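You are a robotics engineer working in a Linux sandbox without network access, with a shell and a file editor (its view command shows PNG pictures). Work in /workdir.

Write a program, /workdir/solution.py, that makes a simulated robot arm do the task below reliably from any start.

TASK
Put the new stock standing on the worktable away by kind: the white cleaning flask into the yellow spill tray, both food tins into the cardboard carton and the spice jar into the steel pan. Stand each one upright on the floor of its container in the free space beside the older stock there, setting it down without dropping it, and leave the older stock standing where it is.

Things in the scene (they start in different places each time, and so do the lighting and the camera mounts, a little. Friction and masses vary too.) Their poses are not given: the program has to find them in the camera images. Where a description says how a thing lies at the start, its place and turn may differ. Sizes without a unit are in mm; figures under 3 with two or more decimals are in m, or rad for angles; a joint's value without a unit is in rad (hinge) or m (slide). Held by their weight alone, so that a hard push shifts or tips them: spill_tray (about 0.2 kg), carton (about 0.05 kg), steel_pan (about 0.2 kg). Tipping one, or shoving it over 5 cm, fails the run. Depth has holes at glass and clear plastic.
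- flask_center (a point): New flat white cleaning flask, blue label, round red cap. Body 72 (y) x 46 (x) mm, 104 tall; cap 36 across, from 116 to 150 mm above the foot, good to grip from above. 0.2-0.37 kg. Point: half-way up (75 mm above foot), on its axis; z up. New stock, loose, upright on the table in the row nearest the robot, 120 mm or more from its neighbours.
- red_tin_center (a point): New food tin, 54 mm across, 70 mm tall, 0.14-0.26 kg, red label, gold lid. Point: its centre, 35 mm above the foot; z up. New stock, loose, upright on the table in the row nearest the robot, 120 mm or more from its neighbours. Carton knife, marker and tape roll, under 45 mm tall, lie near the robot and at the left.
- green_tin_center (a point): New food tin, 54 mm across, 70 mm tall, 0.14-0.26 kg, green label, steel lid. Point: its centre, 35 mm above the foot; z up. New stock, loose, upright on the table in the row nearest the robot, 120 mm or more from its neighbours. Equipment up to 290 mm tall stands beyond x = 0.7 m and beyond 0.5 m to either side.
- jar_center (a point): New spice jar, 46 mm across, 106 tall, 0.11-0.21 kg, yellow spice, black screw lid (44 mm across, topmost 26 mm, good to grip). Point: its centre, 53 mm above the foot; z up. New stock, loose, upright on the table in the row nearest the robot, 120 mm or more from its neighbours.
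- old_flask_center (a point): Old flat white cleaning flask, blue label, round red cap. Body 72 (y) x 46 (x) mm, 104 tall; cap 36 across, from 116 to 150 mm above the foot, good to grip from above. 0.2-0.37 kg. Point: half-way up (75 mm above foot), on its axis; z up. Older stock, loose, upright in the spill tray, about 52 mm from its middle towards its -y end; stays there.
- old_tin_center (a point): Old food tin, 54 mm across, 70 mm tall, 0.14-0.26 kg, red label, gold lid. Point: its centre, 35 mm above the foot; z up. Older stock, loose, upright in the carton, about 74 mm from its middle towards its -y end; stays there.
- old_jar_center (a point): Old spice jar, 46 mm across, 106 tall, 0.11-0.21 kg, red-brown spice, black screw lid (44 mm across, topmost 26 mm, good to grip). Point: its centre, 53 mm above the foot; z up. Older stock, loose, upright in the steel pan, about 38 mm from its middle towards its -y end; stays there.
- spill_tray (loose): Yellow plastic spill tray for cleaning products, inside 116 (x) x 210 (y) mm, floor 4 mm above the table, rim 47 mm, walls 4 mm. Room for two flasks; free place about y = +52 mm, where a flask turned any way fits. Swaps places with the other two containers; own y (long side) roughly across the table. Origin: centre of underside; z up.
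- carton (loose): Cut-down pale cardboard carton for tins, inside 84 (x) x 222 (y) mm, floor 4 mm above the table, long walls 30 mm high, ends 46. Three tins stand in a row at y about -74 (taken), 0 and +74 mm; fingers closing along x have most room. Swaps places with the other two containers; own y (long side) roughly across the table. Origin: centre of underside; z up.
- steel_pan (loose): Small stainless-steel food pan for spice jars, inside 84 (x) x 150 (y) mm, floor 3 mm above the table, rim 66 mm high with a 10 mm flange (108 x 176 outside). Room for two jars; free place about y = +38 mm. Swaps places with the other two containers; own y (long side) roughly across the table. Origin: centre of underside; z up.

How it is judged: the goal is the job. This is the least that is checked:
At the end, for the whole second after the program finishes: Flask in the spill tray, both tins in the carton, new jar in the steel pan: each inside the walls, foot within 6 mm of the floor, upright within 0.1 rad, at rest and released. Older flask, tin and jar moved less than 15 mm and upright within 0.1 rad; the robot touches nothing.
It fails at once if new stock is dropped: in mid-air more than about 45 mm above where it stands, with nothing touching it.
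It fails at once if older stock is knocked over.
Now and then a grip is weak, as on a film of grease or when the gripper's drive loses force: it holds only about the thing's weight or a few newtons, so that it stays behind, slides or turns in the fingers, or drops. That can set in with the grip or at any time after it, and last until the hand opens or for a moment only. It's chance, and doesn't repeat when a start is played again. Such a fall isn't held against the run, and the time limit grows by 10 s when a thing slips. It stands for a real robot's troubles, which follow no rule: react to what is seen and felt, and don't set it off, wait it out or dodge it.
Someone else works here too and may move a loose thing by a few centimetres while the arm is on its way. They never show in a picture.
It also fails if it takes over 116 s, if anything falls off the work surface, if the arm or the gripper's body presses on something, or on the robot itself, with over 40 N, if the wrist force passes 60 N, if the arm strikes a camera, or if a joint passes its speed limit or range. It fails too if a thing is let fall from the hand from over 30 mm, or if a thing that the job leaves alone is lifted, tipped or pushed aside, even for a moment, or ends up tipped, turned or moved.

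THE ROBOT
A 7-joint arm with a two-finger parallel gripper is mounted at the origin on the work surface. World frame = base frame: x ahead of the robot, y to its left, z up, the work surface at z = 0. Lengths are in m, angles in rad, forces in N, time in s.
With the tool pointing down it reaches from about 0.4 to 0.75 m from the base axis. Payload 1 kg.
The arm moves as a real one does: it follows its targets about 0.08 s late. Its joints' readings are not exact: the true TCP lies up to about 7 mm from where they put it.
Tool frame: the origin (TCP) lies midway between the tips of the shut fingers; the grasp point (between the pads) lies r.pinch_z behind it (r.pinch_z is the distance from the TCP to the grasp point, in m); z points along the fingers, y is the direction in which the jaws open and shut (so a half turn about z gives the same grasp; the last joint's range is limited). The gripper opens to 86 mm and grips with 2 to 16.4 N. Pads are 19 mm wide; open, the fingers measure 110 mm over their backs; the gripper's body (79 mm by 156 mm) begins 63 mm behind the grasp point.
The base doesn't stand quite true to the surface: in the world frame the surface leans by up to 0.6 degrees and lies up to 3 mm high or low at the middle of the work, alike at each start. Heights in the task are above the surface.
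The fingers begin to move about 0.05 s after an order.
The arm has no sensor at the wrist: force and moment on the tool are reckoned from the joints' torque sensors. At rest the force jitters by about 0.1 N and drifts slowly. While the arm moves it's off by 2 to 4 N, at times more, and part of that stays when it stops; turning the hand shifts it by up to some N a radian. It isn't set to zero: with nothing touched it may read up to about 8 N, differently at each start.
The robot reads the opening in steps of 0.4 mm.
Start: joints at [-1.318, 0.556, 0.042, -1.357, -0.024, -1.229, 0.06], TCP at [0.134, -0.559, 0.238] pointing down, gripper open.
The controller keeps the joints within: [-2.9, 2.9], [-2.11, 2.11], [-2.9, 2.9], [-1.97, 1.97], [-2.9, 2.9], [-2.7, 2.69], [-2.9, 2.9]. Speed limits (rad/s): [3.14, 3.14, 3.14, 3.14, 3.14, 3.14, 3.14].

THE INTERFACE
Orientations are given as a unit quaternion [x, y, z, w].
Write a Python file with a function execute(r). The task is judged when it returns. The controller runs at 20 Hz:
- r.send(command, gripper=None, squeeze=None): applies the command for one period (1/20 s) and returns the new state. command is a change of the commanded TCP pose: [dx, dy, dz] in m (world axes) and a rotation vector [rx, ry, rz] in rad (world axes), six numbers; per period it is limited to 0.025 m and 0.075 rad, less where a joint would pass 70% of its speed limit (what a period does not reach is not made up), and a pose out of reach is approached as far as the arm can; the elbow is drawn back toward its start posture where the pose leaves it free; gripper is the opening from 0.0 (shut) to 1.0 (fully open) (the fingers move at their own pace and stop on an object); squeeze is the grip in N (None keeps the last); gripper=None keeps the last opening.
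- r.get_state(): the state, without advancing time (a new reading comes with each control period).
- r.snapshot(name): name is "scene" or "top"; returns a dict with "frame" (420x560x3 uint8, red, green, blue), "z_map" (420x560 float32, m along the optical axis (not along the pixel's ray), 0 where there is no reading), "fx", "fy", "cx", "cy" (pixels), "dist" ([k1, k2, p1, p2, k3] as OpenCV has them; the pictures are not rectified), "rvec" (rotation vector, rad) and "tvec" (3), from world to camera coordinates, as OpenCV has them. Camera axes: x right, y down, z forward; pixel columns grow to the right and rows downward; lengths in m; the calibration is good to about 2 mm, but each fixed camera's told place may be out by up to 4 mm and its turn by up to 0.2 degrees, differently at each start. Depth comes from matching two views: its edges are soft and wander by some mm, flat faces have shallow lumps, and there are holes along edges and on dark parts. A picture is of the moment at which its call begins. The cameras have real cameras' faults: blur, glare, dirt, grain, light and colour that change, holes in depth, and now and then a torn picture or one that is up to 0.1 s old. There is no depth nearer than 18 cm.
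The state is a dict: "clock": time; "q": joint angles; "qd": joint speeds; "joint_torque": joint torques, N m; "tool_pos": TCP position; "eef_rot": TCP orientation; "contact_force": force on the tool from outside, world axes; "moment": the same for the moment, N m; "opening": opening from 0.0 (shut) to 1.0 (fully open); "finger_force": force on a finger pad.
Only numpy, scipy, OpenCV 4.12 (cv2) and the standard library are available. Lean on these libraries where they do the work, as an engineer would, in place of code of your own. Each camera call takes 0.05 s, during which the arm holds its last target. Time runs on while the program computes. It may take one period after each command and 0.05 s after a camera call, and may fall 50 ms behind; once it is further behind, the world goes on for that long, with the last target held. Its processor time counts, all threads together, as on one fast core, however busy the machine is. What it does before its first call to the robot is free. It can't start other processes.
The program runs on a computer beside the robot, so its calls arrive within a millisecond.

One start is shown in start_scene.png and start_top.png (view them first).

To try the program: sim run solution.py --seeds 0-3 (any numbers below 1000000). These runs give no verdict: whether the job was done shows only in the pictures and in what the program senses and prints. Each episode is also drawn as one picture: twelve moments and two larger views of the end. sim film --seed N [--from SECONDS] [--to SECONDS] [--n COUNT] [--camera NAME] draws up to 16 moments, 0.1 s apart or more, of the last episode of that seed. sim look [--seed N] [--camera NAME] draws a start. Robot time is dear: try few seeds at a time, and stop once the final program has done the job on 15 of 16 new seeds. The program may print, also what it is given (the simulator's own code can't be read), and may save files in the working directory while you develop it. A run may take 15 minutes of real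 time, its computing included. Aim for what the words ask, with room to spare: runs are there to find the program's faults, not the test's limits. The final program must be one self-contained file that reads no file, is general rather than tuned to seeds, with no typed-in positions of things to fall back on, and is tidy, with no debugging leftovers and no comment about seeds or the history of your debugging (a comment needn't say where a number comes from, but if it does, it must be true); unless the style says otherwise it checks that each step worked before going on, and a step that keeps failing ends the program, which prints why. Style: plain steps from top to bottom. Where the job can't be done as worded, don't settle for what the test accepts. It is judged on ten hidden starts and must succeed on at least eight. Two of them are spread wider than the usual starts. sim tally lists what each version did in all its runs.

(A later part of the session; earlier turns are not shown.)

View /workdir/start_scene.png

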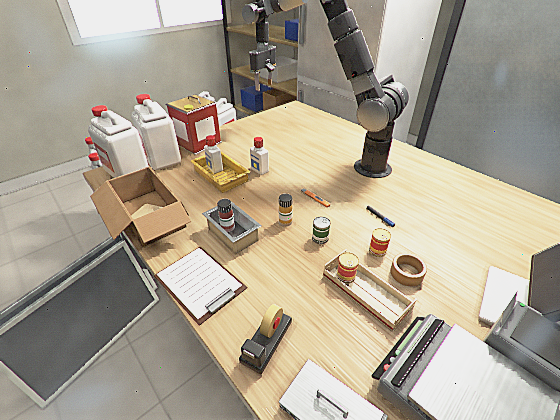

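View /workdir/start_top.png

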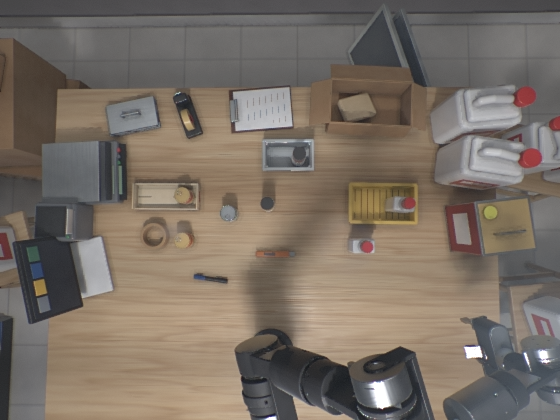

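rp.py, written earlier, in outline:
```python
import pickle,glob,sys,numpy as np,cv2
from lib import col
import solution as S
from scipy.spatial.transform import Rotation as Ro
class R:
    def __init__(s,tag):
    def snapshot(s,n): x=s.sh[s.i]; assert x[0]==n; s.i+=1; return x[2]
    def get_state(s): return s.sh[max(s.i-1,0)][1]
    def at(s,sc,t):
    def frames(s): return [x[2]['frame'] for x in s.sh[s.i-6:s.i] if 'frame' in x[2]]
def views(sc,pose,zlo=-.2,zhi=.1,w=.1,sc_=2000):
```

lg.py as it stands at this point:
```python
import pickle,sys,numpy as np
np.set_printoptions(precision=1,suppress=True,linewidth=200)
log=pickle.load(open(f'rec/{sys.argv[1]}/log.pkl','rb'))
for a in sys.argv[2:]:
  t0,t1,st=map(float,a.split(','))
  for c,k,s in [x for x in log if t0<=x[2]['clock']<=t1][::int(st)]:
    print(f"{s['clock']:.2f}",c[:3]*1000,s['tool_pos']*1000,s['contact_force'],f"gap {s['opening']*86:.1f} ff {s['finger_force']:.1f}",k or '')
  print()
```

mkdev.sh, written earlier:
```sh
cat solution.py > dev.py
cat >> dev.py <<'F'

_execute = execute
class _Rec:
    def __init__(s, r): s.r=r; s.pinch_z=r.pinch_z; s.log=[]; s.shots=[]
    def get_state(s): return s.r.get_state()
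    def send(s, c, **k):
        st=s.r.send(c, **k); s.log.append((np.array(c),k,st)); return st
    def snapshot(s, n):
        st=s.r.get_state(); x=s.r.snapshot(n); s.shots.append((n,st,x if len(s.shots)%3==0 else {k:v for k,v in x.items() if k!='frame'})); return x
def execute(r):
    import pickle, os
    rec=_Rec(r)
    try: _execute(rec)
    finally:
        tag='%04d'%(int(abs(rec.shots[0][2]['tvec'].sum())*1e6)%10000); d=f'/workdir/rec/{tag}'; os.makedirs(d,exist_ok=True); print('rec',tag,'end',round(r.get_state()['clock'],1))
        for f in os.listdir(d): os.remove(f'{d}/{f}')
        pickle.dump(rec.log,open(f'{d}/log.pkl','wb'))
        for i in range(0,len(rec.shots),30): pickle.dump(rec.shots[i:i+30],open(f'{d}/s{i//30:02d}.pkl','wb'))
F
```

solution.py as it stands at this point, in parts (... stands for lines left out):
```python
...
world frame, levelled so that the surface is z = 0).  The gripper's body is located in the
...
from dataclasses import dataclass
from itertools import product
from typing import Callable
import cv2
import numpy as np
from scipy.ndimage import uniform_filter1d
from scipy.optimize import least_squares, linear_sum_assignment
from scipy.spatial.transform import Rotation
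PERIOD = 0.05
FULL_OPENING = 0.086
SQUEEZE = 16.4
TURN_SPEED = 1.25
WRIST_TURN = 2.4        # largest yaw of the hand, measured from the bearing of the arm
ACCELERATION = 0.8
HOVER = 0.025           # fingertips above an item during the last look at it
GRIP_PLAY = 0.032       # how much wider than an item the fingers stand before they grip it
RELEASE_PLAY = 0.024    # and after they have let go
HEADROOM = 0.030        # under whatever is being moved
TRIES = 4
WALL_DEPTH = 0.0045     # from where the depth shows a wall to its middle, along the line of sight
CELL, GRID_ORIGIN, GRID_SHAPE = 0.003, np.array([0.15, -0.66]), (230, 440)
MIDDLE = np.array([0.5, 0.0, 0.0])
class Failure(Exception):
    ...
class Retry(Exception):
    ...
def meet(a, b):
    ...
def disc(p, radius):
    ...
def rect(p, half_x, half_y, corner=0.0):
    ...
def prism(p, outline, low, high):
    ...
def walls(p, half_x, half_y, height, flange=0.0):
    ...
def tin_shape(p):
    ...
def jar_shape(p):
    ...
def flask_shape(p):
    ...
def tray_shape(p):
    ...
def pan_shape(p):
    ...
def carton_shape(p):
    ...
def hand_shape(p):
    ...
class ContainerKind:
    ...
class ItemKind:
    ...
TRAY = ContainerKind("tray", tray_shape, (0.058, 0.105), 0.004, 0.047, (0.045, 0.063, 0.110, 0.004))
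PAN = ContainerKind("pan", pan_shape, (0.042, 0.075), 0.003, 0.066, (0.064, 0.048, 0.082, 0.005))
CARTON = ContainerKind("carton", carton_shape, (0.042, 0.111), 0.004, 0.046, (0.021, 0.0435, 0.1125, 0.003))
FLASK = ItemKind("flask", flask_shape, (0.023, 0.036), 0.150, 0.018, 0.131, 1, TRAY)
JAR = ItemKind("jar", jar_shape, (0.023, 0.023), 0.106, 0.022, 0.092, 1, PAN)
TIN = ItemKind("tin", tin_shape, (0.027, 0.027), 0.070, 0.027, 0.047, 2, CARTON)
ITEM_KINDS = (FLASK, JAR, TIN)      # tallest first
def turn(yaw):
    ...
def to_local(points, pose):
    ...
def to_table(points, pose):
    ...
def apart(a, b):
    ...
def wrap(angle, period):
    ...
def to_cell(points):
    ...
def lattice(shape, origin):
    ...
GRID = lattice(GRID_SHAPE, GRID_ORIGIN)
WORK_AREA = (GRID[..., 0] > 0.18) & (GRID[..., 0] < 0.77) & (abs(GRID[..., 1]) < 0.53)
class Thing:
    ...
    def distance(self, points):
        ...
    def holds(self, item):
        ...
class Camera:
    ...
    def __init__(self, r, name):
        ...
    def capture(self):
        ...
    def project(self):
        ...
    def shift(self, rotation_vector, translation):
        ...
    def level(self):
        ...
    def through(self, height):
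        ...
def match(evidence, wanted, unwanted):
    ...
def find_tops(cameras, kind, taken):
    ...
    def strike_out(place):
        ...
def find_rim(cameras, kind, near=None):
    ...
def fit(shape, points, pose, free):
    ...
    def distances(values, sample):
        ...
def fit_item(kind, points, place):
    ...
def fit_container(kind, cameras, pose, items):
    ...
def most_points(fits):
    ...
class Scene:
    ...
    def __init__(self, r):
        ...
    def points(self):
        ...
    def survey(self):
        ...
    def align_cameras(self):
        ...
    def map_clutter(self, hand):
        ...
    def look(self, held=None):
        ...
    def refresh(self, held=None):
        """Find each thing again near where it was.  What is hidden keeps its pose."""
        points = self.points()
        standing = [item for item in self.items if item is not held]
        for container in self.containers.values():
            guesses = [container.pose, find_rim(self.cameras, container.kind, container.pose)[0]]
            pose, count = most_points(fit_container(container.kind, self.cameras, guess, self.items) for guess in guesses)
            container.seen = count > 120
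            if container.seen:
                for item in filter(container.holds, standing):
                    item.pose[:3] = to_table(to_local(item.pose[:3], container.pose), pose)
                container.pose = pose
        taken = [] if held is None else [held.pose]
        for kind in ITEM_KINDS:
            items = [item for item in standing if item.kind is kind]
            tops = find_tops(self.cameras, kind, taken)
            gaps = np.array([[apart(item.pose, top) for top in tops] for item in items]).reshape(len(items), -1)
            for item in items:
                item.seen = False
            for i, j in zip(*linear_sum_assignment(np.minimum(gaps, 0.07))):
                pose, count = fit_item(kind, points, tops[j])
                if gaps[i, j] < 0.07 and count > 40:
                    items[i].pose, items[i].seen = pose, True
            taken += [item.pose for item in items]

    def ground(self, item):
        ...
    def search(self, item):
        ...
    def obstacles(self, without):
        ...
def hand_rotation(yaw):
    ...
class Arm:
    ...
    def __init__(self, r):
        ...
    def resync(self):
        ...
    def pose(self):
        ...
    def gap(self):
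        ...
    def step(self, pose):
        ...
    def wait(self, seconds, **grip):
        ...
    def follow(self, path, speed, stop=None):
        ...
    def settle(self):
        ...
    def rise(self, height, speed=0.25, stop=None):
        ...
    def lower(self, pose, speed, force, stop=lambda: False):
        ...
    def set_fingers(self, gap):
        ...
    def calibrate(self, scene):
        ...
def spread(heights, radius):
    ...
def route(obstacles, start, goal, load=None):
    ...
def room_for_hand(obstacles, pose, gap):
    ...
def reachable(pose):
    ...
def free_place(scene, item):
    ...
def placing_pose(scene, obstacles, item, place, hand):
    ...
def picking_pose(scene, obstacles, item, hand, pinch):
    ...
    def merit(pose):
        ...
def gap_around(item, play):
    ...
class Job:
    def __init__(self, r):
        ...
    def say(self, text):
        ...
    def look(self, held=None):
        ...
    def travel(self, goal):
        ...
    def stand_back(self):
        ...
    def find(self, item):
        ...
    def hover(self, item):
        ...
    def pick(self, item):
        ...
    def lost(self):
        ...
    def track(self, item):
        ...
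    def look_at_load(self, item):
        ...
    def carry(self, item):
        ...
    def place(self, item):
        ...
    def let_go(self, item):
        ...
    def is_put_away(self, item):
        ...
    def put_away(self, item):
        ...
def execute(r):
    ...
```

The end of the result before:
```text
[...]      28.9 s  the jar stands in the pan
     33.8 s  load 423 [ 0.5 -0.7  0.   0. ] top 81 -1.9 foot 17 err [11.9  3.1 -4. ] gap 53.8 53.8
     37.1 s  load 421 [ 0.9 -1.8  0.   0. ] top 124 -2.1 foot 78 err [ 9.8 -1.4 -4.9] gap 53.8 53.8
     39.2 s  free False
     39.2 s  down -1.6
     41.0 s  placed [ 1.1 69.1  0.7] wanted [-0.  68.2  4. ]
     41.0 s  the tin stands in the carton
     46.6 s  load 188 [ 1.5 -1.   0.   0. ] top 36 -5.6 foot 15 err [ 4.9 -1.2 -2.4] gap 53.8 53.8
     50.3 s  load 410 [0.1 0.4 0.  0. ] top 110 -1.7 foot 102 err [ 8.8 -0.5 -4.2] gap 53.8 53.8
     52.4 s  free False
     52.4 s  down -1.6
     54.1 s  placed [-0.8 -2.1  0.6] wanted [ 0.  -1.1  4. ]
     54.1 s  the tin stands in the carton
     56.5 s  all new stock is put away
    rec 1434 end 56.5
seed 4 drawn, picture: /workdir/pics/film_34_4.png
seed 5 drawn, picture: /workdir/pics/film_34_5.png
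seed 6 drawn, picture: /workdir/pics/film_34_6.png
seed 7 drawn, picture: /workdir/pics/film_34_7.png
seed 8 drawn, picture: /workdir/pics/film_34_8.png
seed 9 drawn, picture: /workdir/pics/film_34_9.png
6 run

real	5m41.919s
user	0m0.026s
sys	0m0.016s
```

```bash
cd /workdir; cat > v.py <<'E'
from rp import *
for tag in ('9724','1500','8993','0969','3207','1434','6592'):
  r=R(tag); sc=S.Scene(r); old=[i for i in sc.items if sc.containers[i.kind.home].holds(i)]; ref=[i.pose.copy() for i in old]
  cref={k:c.pose.copy() for k,c in sc.containers.items()}; n0=[S.fit_item(i.kind,sc.points(),i.pose)[1] for i in old]
  for i in r.looks:
    t=r.sh[i][1]['clock']; p=r.at(sc,t)
    for it,p0,m in zip(old,ref,n0):
        tops=[x for x in S.find_tops(sc.cameras,it.kind,[]) if S.apart(x,p0)<.04]
        if not tops: print(tag,round(t,1),it.kind.name,'unseen'); continue
        q,n=S.fit_item(it.kind,sc.points(),tops[0])
        if S.apart(q,p0)>.003: print(tag,round(t,1),it.kind.name,(tops[0]-p0[:3])*1000,(q-p0)*1000,n,m,'from old',(S.fit(it.kind.shape,sc.points(),p0,[0,1,2])[0]-p0)*1000,S.fit(it.kind.shape,sc.points(),p0,[0,1,2])[1])
    for k,p0 in cref.items():
      if S.apart(p,p0)<.15:
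        g,s=S.find_rim(sc.cameras,k,p0+[.02,-.015,0,.03]); q,n=S.fit_container(k,sc.cameras,g,old)
        if S.apart(q,p0)>.0025 or n<300: print(tag,round(t,1),k.name,round(s,2),(g-p0)*1000,(q-p0)*1000,n)
E
OMP_NUM_THREADS=1 python3 v.py; python3 lg.py 8993 29.3,30.6,1
```

View /workdir/pics/film_34_6.png

```text
9724 14.3 flask [ 9.3 18.  -2.4] [    2.6    17.3    -4.3 -2301.1] 196 815 from old [1.  0.4 0.5 0. ] 295
1500 27.4 jar [ 9.3 13.6 -1.1] [-1.6  2.6  0.2  0. ] 145 473 from old [-1.4  2.   0.5  0. ] 148
3207 49.1 tin unseen
29.32 [ 0.   0.  -0.5] [367.6 220.5  38.9] [ 1.  -1.1  0.8] gap 86.1 ff 0.0 
29.38 [0. 0. 0.] [367.5 220.4  37.8] [ 0.1 -1.7  0.5] gap 86.1 ff 0.0 
29.43 [0. 0. 0.] [367.9 220.5  38.1] [ 0.3 -1.9  0.7] gap 86.1 ff 0.0 
29.48 [0. 0. 0.] [368.3 220.6  38.3] [ 0.5 -1.9  1. ] gap 86.1 ff 0.0 {'gripper': 0.0, 'squeeze': 16.4}
29.52 [0. 0. 0.] [368.  220.4  38. ] [ 0.4 -2.   0.2] gap 82.2 ff 0.0 {'gripper': 0.0, 'squeeze': 16.4}
29.57 [0. 0. 0.] [367.9 220.3  38. ] [ 0.  -2.1  0.4] gap 74.7 ff 0.0 {'gripper': 0.0, 'squeeze': 16.4}
29.62 [0. 0. 0.] [368.3 220.6  38.2] [-0.  -1.9  0.7] gap 66.0 ff 0.0 
29.68 [0. 0. 0.] [367.8 220.5  38.1] [-1.4 -1.4  0.9] gap 57.1 ff 0.1 
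29.73 [0. 0. 0.] [367.6 220.3  38. ] [-0.7 -3.  -0.1] gap 53.8 ff 16.4 
29.77 [0. 0. 0.] [367.9 220.5  38. ] [-1.3 -2.2  1. ] gap 53.8 ff 16.4 
29.82 [0. 0. 0.] [367.8 220.4  38. ] [-1.1 -2.5 -0.2] gap 53.8 ff 16.4 
29.88 [0. 0. 0.] [367.9 220.4  38. ] [-1.2 -2.5  0.8] gap 53.8 ff 16.4 
29.93 [0. 0. 1.] [367.9 220.4  38. ] [-1.2 -2.6  0.5] gap 53.8 ff 16.4 
29.98 [0. 0. 2.] [367.8 220.4  38. ] [-0.8 -2.6  0.7] gap 53.8 ff 16.4 
30.02 [0. 0. 3.] [367.3 220.2  38.5] [ 0.  -2.1 -0.9] gap 53.8 ff 16.4 
30.07 [0. 0. 3.] [365.6 219.3  40.5] [ 0.5 -1.1 -1.1] gap 53.8 ff 16.4 
30.12 [0. 0. 3.] [364.5 218.8  43.8] [ 0.6 -1.5 -1.8] gap 53.8 ff 16.4 
30.18 [0. 0. 3.] [364.6 218.7  47.3] [ 1.6 -2.8 -2.1] gap 53.8 ff 16.4 
30.23 [0. 0. 2.] [364.9 218.8  50.8] [ 0.4 -1.9 -1. ] gap 53.8 ff 16.4 
30.27 [0. 0. 1.] [365.9 219.4  53.9] [ 0.5 -1.  -0.5] gap 53.8 ff 16.4 
30.32 [0. 0. 0.] [367.  220.1  55.9] [ 1.3 -0.7 -1.2] gap 53.8 ff 16.4 
30.38 [0. 0. 0.] [367.4 220.4  56.5] [ 1.6 -0.8 -1.3] gap 53.8 ff 16.4 
30.43 [0. 0. 0.] [367.5 220.3  56.5] [ 1.6 -0.8 -0.3] gap 53.8 ff 16.4 
30.48 [0. 0. 0.] [367.5 220.3  56.5] [ 1.6 -0.9 -1.1] gap 53.8 ff 16.4
```

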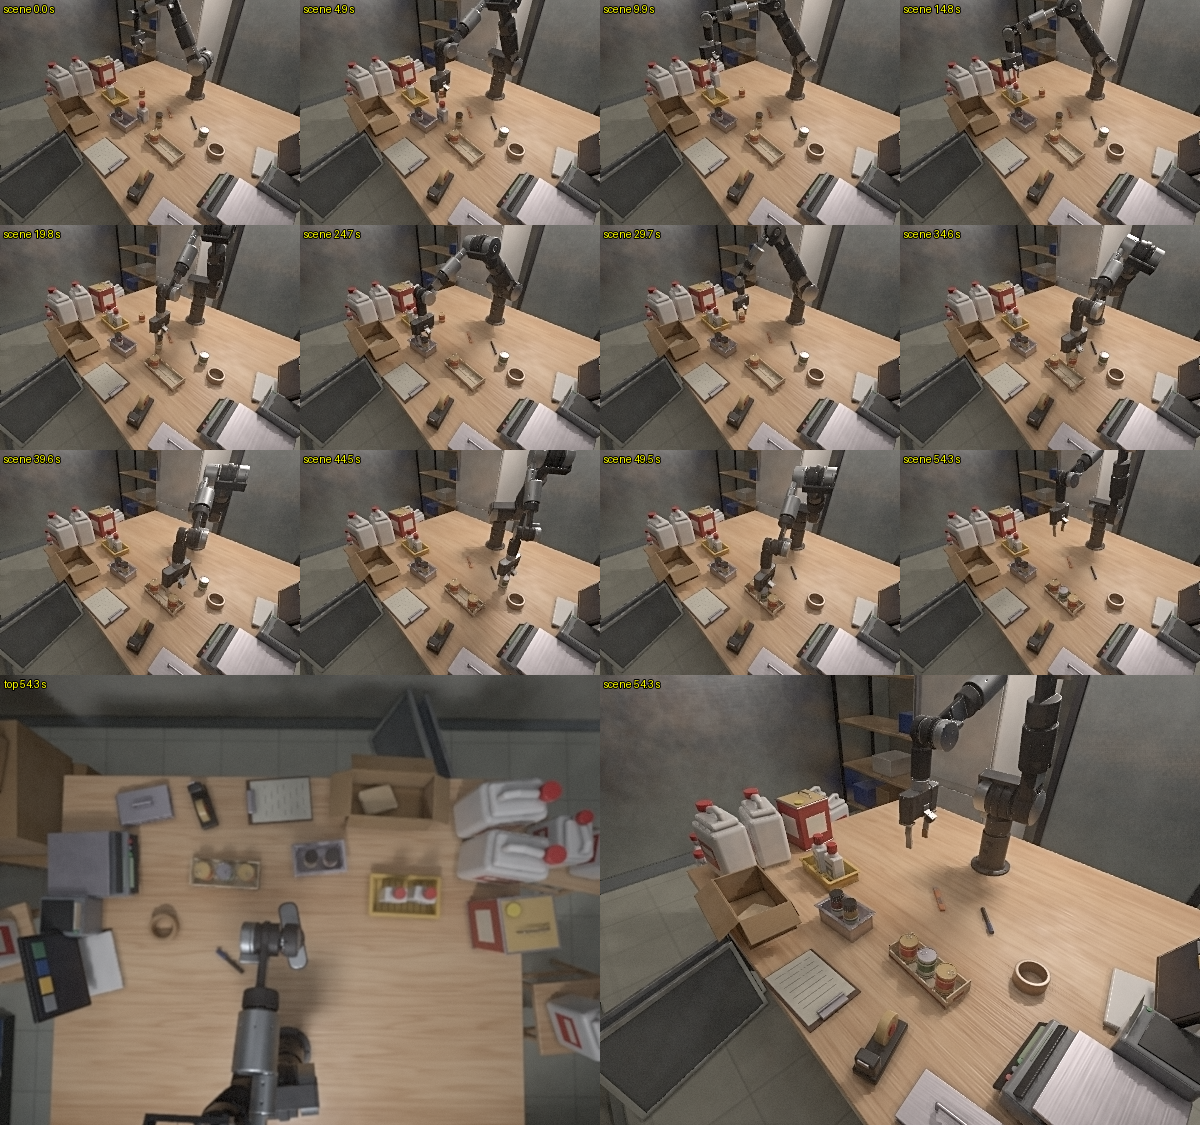

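```bash
cd /workdir; python3 - <<'E'
s=open('solution.py').read()
a='''                pose, count = fit_item(kind, points, tops[j])
                if gaps[i, j] < 0.07 and count > 40:
                    items[i].pose, items[i].seen = pose, True
'''
b='''                if gaps[i, j] < 0.07:
                    close = points[apart(points, tops[j]) < 0.08]
                    pose, count = most_points([fit(kind.shape, close, items[i].pose, [0, 1, 2]),
                                               fit_item(kind, close, tops[j])])
                    if count > 40:
                        items[i].pose, items[i].seen = pose, True
'''
assert a in s; open('solution.py','w').write(s.replace(a,b))
E
cat > mkdrop.sh <<'E'
sh mkdev.sh; cp dev.py drop.py
cat >> drop.py <<'F'

_carry=Job.carry; _send=_Rec.send; _D={'n':None,'done':set()}
def carry(self,item):
    if id(item) not in _D['done']:
        _D['done'].add(id(item)); _D['n']=int(np.random.default_rng(int(abs(item.pose[0])*1e7)).integers(6,80)); _D['w']=self.width
    _carry(self,item)
Job.carry=carry
def send(s,c,**k):
    if _D['n'] is not None:
        _D['n']-=1
        if _D['n']==0: st=s.r.get_state(); print('INJECT',round(st['clock'],2),np.round(st['tool_pos'],3)); k={'gripper':(_D['w']+.001)/.086}
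        if _D['n']==-4:
            if not k: k={'gripper':0.}
            _D['n']=None
    return _send(s,c,**k)
_Rec.send=send
_pa=Job.put_away
def put_away(self,item):
    try: _pa(self,item)
    except Failure as e: print('FAILED',e)
Job.put_away=put_away
Job.say=lambda self,t: None if t.split()[0] in('load','free','down') else print(f"{self.r.get_state()['clock']:5.1f} s  {t}")
F
E
sh mkdrop.sh; time sim run drop.py --seeds 10-12
```

```text
seed 10: ran (51.26 s, 3.16 s of it while the program computed)
  peaks (forces smoothed over 0.04 s; joint_speed as a share of its limit): {'wrist_N': 5.99, 'joint_speed': 0.38}
  printed:
    INJECT 10.57 [ 0.538 -0.19   0.244]
     10.9 s  flask: it slipped out of the fingers
     12.1 s  placed [-20.9  55.4   2.4] wanted [ 0.  45.6  4. ]
     12.1 s  the flask stands in the tray
    INJECT 20.37 [0.531 0.133 0.131]
     20.7 s  jar: it slipped out of the fingers
    FAILED the jar cannot be found standing anywhere
    INJECT 33.65 [0.676 0.066 0.044]
     35.8 s  placed [ 0.1 70.3  1. ] wanted [ 0.  67.4  4. ]
     35.8 s  the tin stands in the carton
    INJECT 44.41 [ 0.683 -0.006  0.079]
     47.5 s  placed [ 0.3 -1.   0.8] wanted [ 0.  -2.1  4. ]
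     47.5 s  the tin stands in the carton
     49.8 s  all new stock is put away
    rec 1441 end 49.8
seed 11: ran (67.94 s, 3.74 s of it while the program computed)
  peaks (forces smoothed over 0.04 s; joint_speed as a share of its limit): {'wrist_N': 10.08, 'joint_speed': 0.51}
  printed:
      7.3 s  flask: the grip is weak: it slid 14 mm in the fingers
    INJECT 15.16 [0.569 0.185 0.311]
     15.5 s  flask: it slipped out of the fingers
    FAILED the flask cannot be found standing anywhere
    INJECT 26.39 [ 0.657 -0.043  0.184]
     27.4 s  jar: it slipped out of the fingers
    FAILED the jar cannot be found standing anywhere
    INJECT 40.11 [ 0.534 -0.249  0.043]
     42.2 s  placed [-0.6 68.9 -0.5] wanted [ 0.  68.2  4. ]
     42.2 s  the tin stands in the carton
    INJECT 51.23 [ 0.396 -0.026  0.075]
     51.6 s  tin: it slipped out of the fingers
     64.3 s  placed [-1.1  0.2  1.9] wanted [-0.  -0.2  4. ]
     64.3 s  the tin stands in the carton
     66.5 s  all new stock is put away
    rec 8782 end 66.5
seed 12: ran (67.29 s, 3.59 s of it while the program computed)
  peaks (forces smoothed over 0.04 s; joint_speed as a share of its limit): {'wrist_N': 8.04, 'joint_speed': 0.38}
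  printed:
    INJECT 7.28 [ 0.418 -0.15   0.183]
      7.6 s  flask: it slipped out of the fingers
    FAILED the flask cannot be found standing anywhere
     17.5 s  jar: the grip is weak: it slid 9 mm in the fingers
    INJECT 26.25 [0.649 0.227 0.154]
     26.6 s  jar: it slipped out of the fingers
     28.2 s  placed [-9.  45.4  2.1] wanted [ 0. 32.  3.]
     28.2 s  the jar stands in the pan
    INJECT 37.32 [ 0.687 -0.037  0.05 ]
     39.4 s  placed [ 0.8 66.7  2.3] wanted [ 0.  66.1  4. ]
     39.4 s  the tin stands in the carton
    INJECT 49.99 [ 0.343 -0.379  0.084]
     50.3 s  tin: it slipped out of the fingers
     63.3 s  placed [ 1.1 -4.2  0.6] wanted [-0.  -4.3  4. ]
     63.3 s  the tin stands in the carton
     65.8 s  all new stock is put away
    rec 9011 end 65.8
seed 10 drawn, picture: /workdir/pics/film_37_10.png
seed 11 drawn, picture: /workdir/pics/film_37_11.png
seed 12 drawn, picture: /workdir/pics/film_37_12.png
3 run

real	4m9.289s
user	0m0.048s
sys	0m0.011s
```

```bash
cd /workdir; python3 - <<'E'
import cv2,numpy as np
cv2.imwrite('pics/v.png',np.vstack([cv2.resize(cv2.imread(f'pics/film_37_{k}.png')[760:1060],None,fx=1.5,fy=1.5,interpolation=cv2.INTER_CUBIC) for k in (10,11,12)]))
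E
sim film --seed 12 --from 7.2 --to 8.3 --n 12; sim film --seed 10 --from 20.3 --to 21.4 --n 12
```

View /workdir/pics/v.png

```text
picture: /workdir/pics/part_0_12.png
picture: /workdir/pics/part_1_10.png
```

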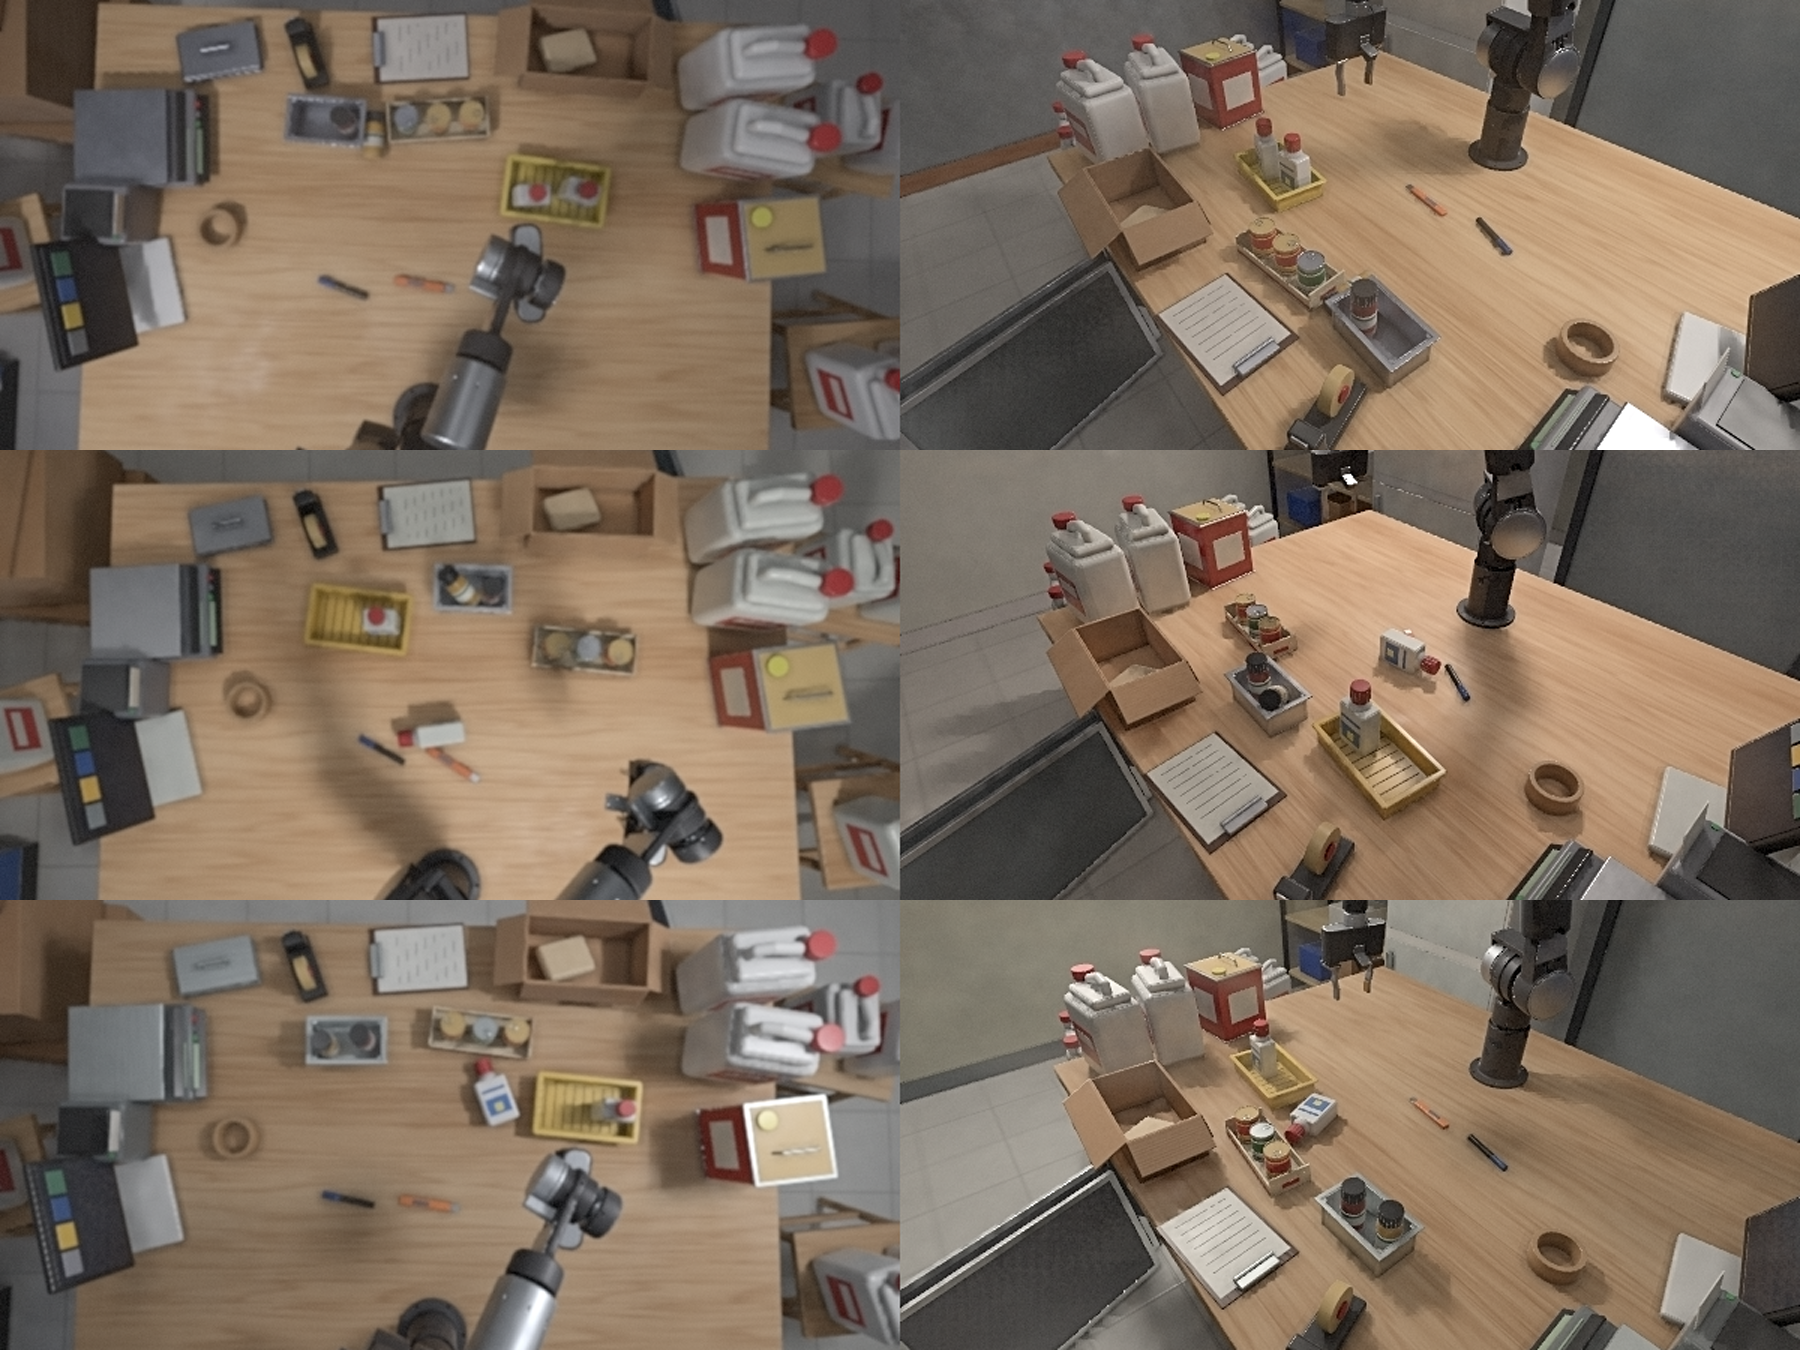

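View /workdir/pics/part_0_12.png

```bash
cd /workdir; python3 lg.py 9011 6.5,8.3,1
```

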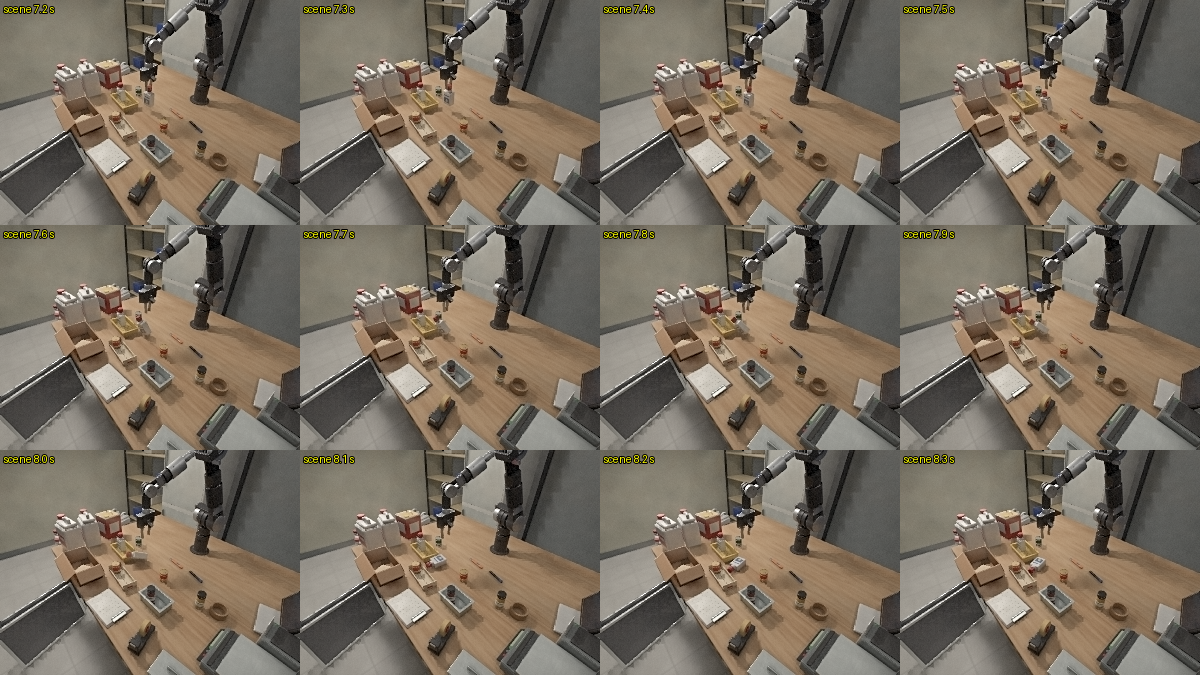

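```text
6.88 [0.  0.  0.8] [ 417.3 -151.2  141.1] [ 1.3  0.5 -2.7] gap 35.9 ff 16.4 
6.92 [0.  0.  2.5] [ 417.1 -151.   141.5] [ 1.7  0.7 -2.7] gap 35.9 ff 16.4 
6.97 [0. 0. 5.] [ 416.6 -150.9  143.2] [ 2.4  1.4 -3. ] gap 35.9 ff 16.4 
7.03 [0.  0.  6.7] [ 416.2 -150.7  147.1] [ 1.9  1.9 -3.2] gap 35.9 ff 16.4 
7.08 [0.  0.  7.5] [ 416.2 -150.6  153.3] [-0.3  1.8 -3.4] gap 35.9 ff 16.4 
7.12 [0.  0.  7.5] [ 416.9 -150.6  161. ] [ 0.7  1.4 -2.5] gap 35.9 ff 16.4 
7.17 [0.  0.  6.9] [ 417.7 -150.4  169.1] [-0.7  1.8 -3.3] gap 35.9 ff 16.4 
7.22 [0.  0.  5.5] [ 418.  -150.2  176.6] [-0.4  2.1 -1.5] gap 35.9 ff 16.4 
7.28 [0.  0.  3.3] [ 418.3 -150.2  182.9] [-0.2  1.6 -1.4] gap 35.9 ff 16.4 
7.33 [0.  0.  1.3] [ 418.6 -150.5  187.5] [-1.3  1.2 -0.5] gap 35.9 ff 16.4 {'gripper': 0.4289765158147147}
7.38 [0.  0.  0.3] [ 418.9 -151.   189.8] [-0.5  1.1  1.7] gap 36.6 ff 0.0 
7.42 [ 0.4 -0.4  0.5] [ 418.9 -151.3  190.4] [0.3 0.9 1.5] gap 36.6 ff 0.0 
7.47 [ 1.1 -1.2  1.3] [ 418.1 -151.   190.1] [-0.   0.6  0.7] gap 37.0 ff 0.0 
7.53 [ 2.4 -2.6  2.1] [ 418.2 -151.1  191.1] [-0.8  0.7 -0.1] gap 37.0 ff 0.0 {'gripper': 0.0}
7.58 [ 3.7 -4.2  2.4] [ 420.8 -152.1  194. ] [ 0.   2.2 -0.1] gap 33.0 ff 0.0 
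7.62 [ 5.  -6.   2.4] [ 425.1 -155.5  197.6] [0.2 2.3 1.4] gap 25.5 ff 0.0 
7.67 [0. 0. 0.] [ 429.9 -161.6  200.3] [0.4 1.8 0.3] gap 17.2 ff 0.0 {'gripper': 0.6976744186046512, 'squeeze': 16.4}
7.72 [0. 0. 0.] [ 433.2 -167.2  200.9] [ 1.1 -1.1  1.2] gap 21.2 ff 0.0 {'gripper': 0.6976744186046512, 'squeeze': 16.4}
7.78 [0. 0. 0.] [ 431.  -165.9  200. ] [-0.2  1.7  0.4] gap 28.4 ff 0.0 {'gripper': 0.6976744186046512, 'squeeze': 16.4}
7.83 [0. 0. 0.] [ 431.3 -164.3  199.6] [0.4 2.7 0.6] gap 37.0 ff 0.0 
7.88 [0. 0. 0.] [ 432.1 -165.6  199.8] [2.  0.5 0.8] gap 45.9 ff 0.0 
7.92 [0. 0. 0.] [ 430.2 -166.1  199.3] [-0.4  0.5  0.9] gap 54.2 ff 0.0 
7.97 [0. 0. 0.] [ 431.1 -165.8  199. ] [1.2 0.9 1. ] gap 58.1 ff 0.0 
8.03 [0. 0. 0.] [ 431.4 -165.4  198.8] [0.9 1.1 1.6] gap 59.2 ff 0.0 
8.07 [0. 0. 0.] [ 430.5 -165.8  198.5] [-0.3  0.9  1.5] gap 59.6 ff 0.0 
8.12 [0. 0. 0.] [ 431.  -166.3  198.5] [0.8 1.  1.1] gap 59.9 ff 0.0 
8.18 [0. 0. 0.] [ 430.7 -165.9  198.3] [0.8 1.3 0.9] gap 59.9 ff 0.0 
8.22 [0. 0. 0.] [ 430.7 -165.9  198.2] [0.6 1.5 0.5] gap 59.9 ff 0.0 
8.28 [0. 0. 0.] [ 430.8 -166.3  198.2] [1.  1.1 1. ] gap 59.9 ff 0.0
```

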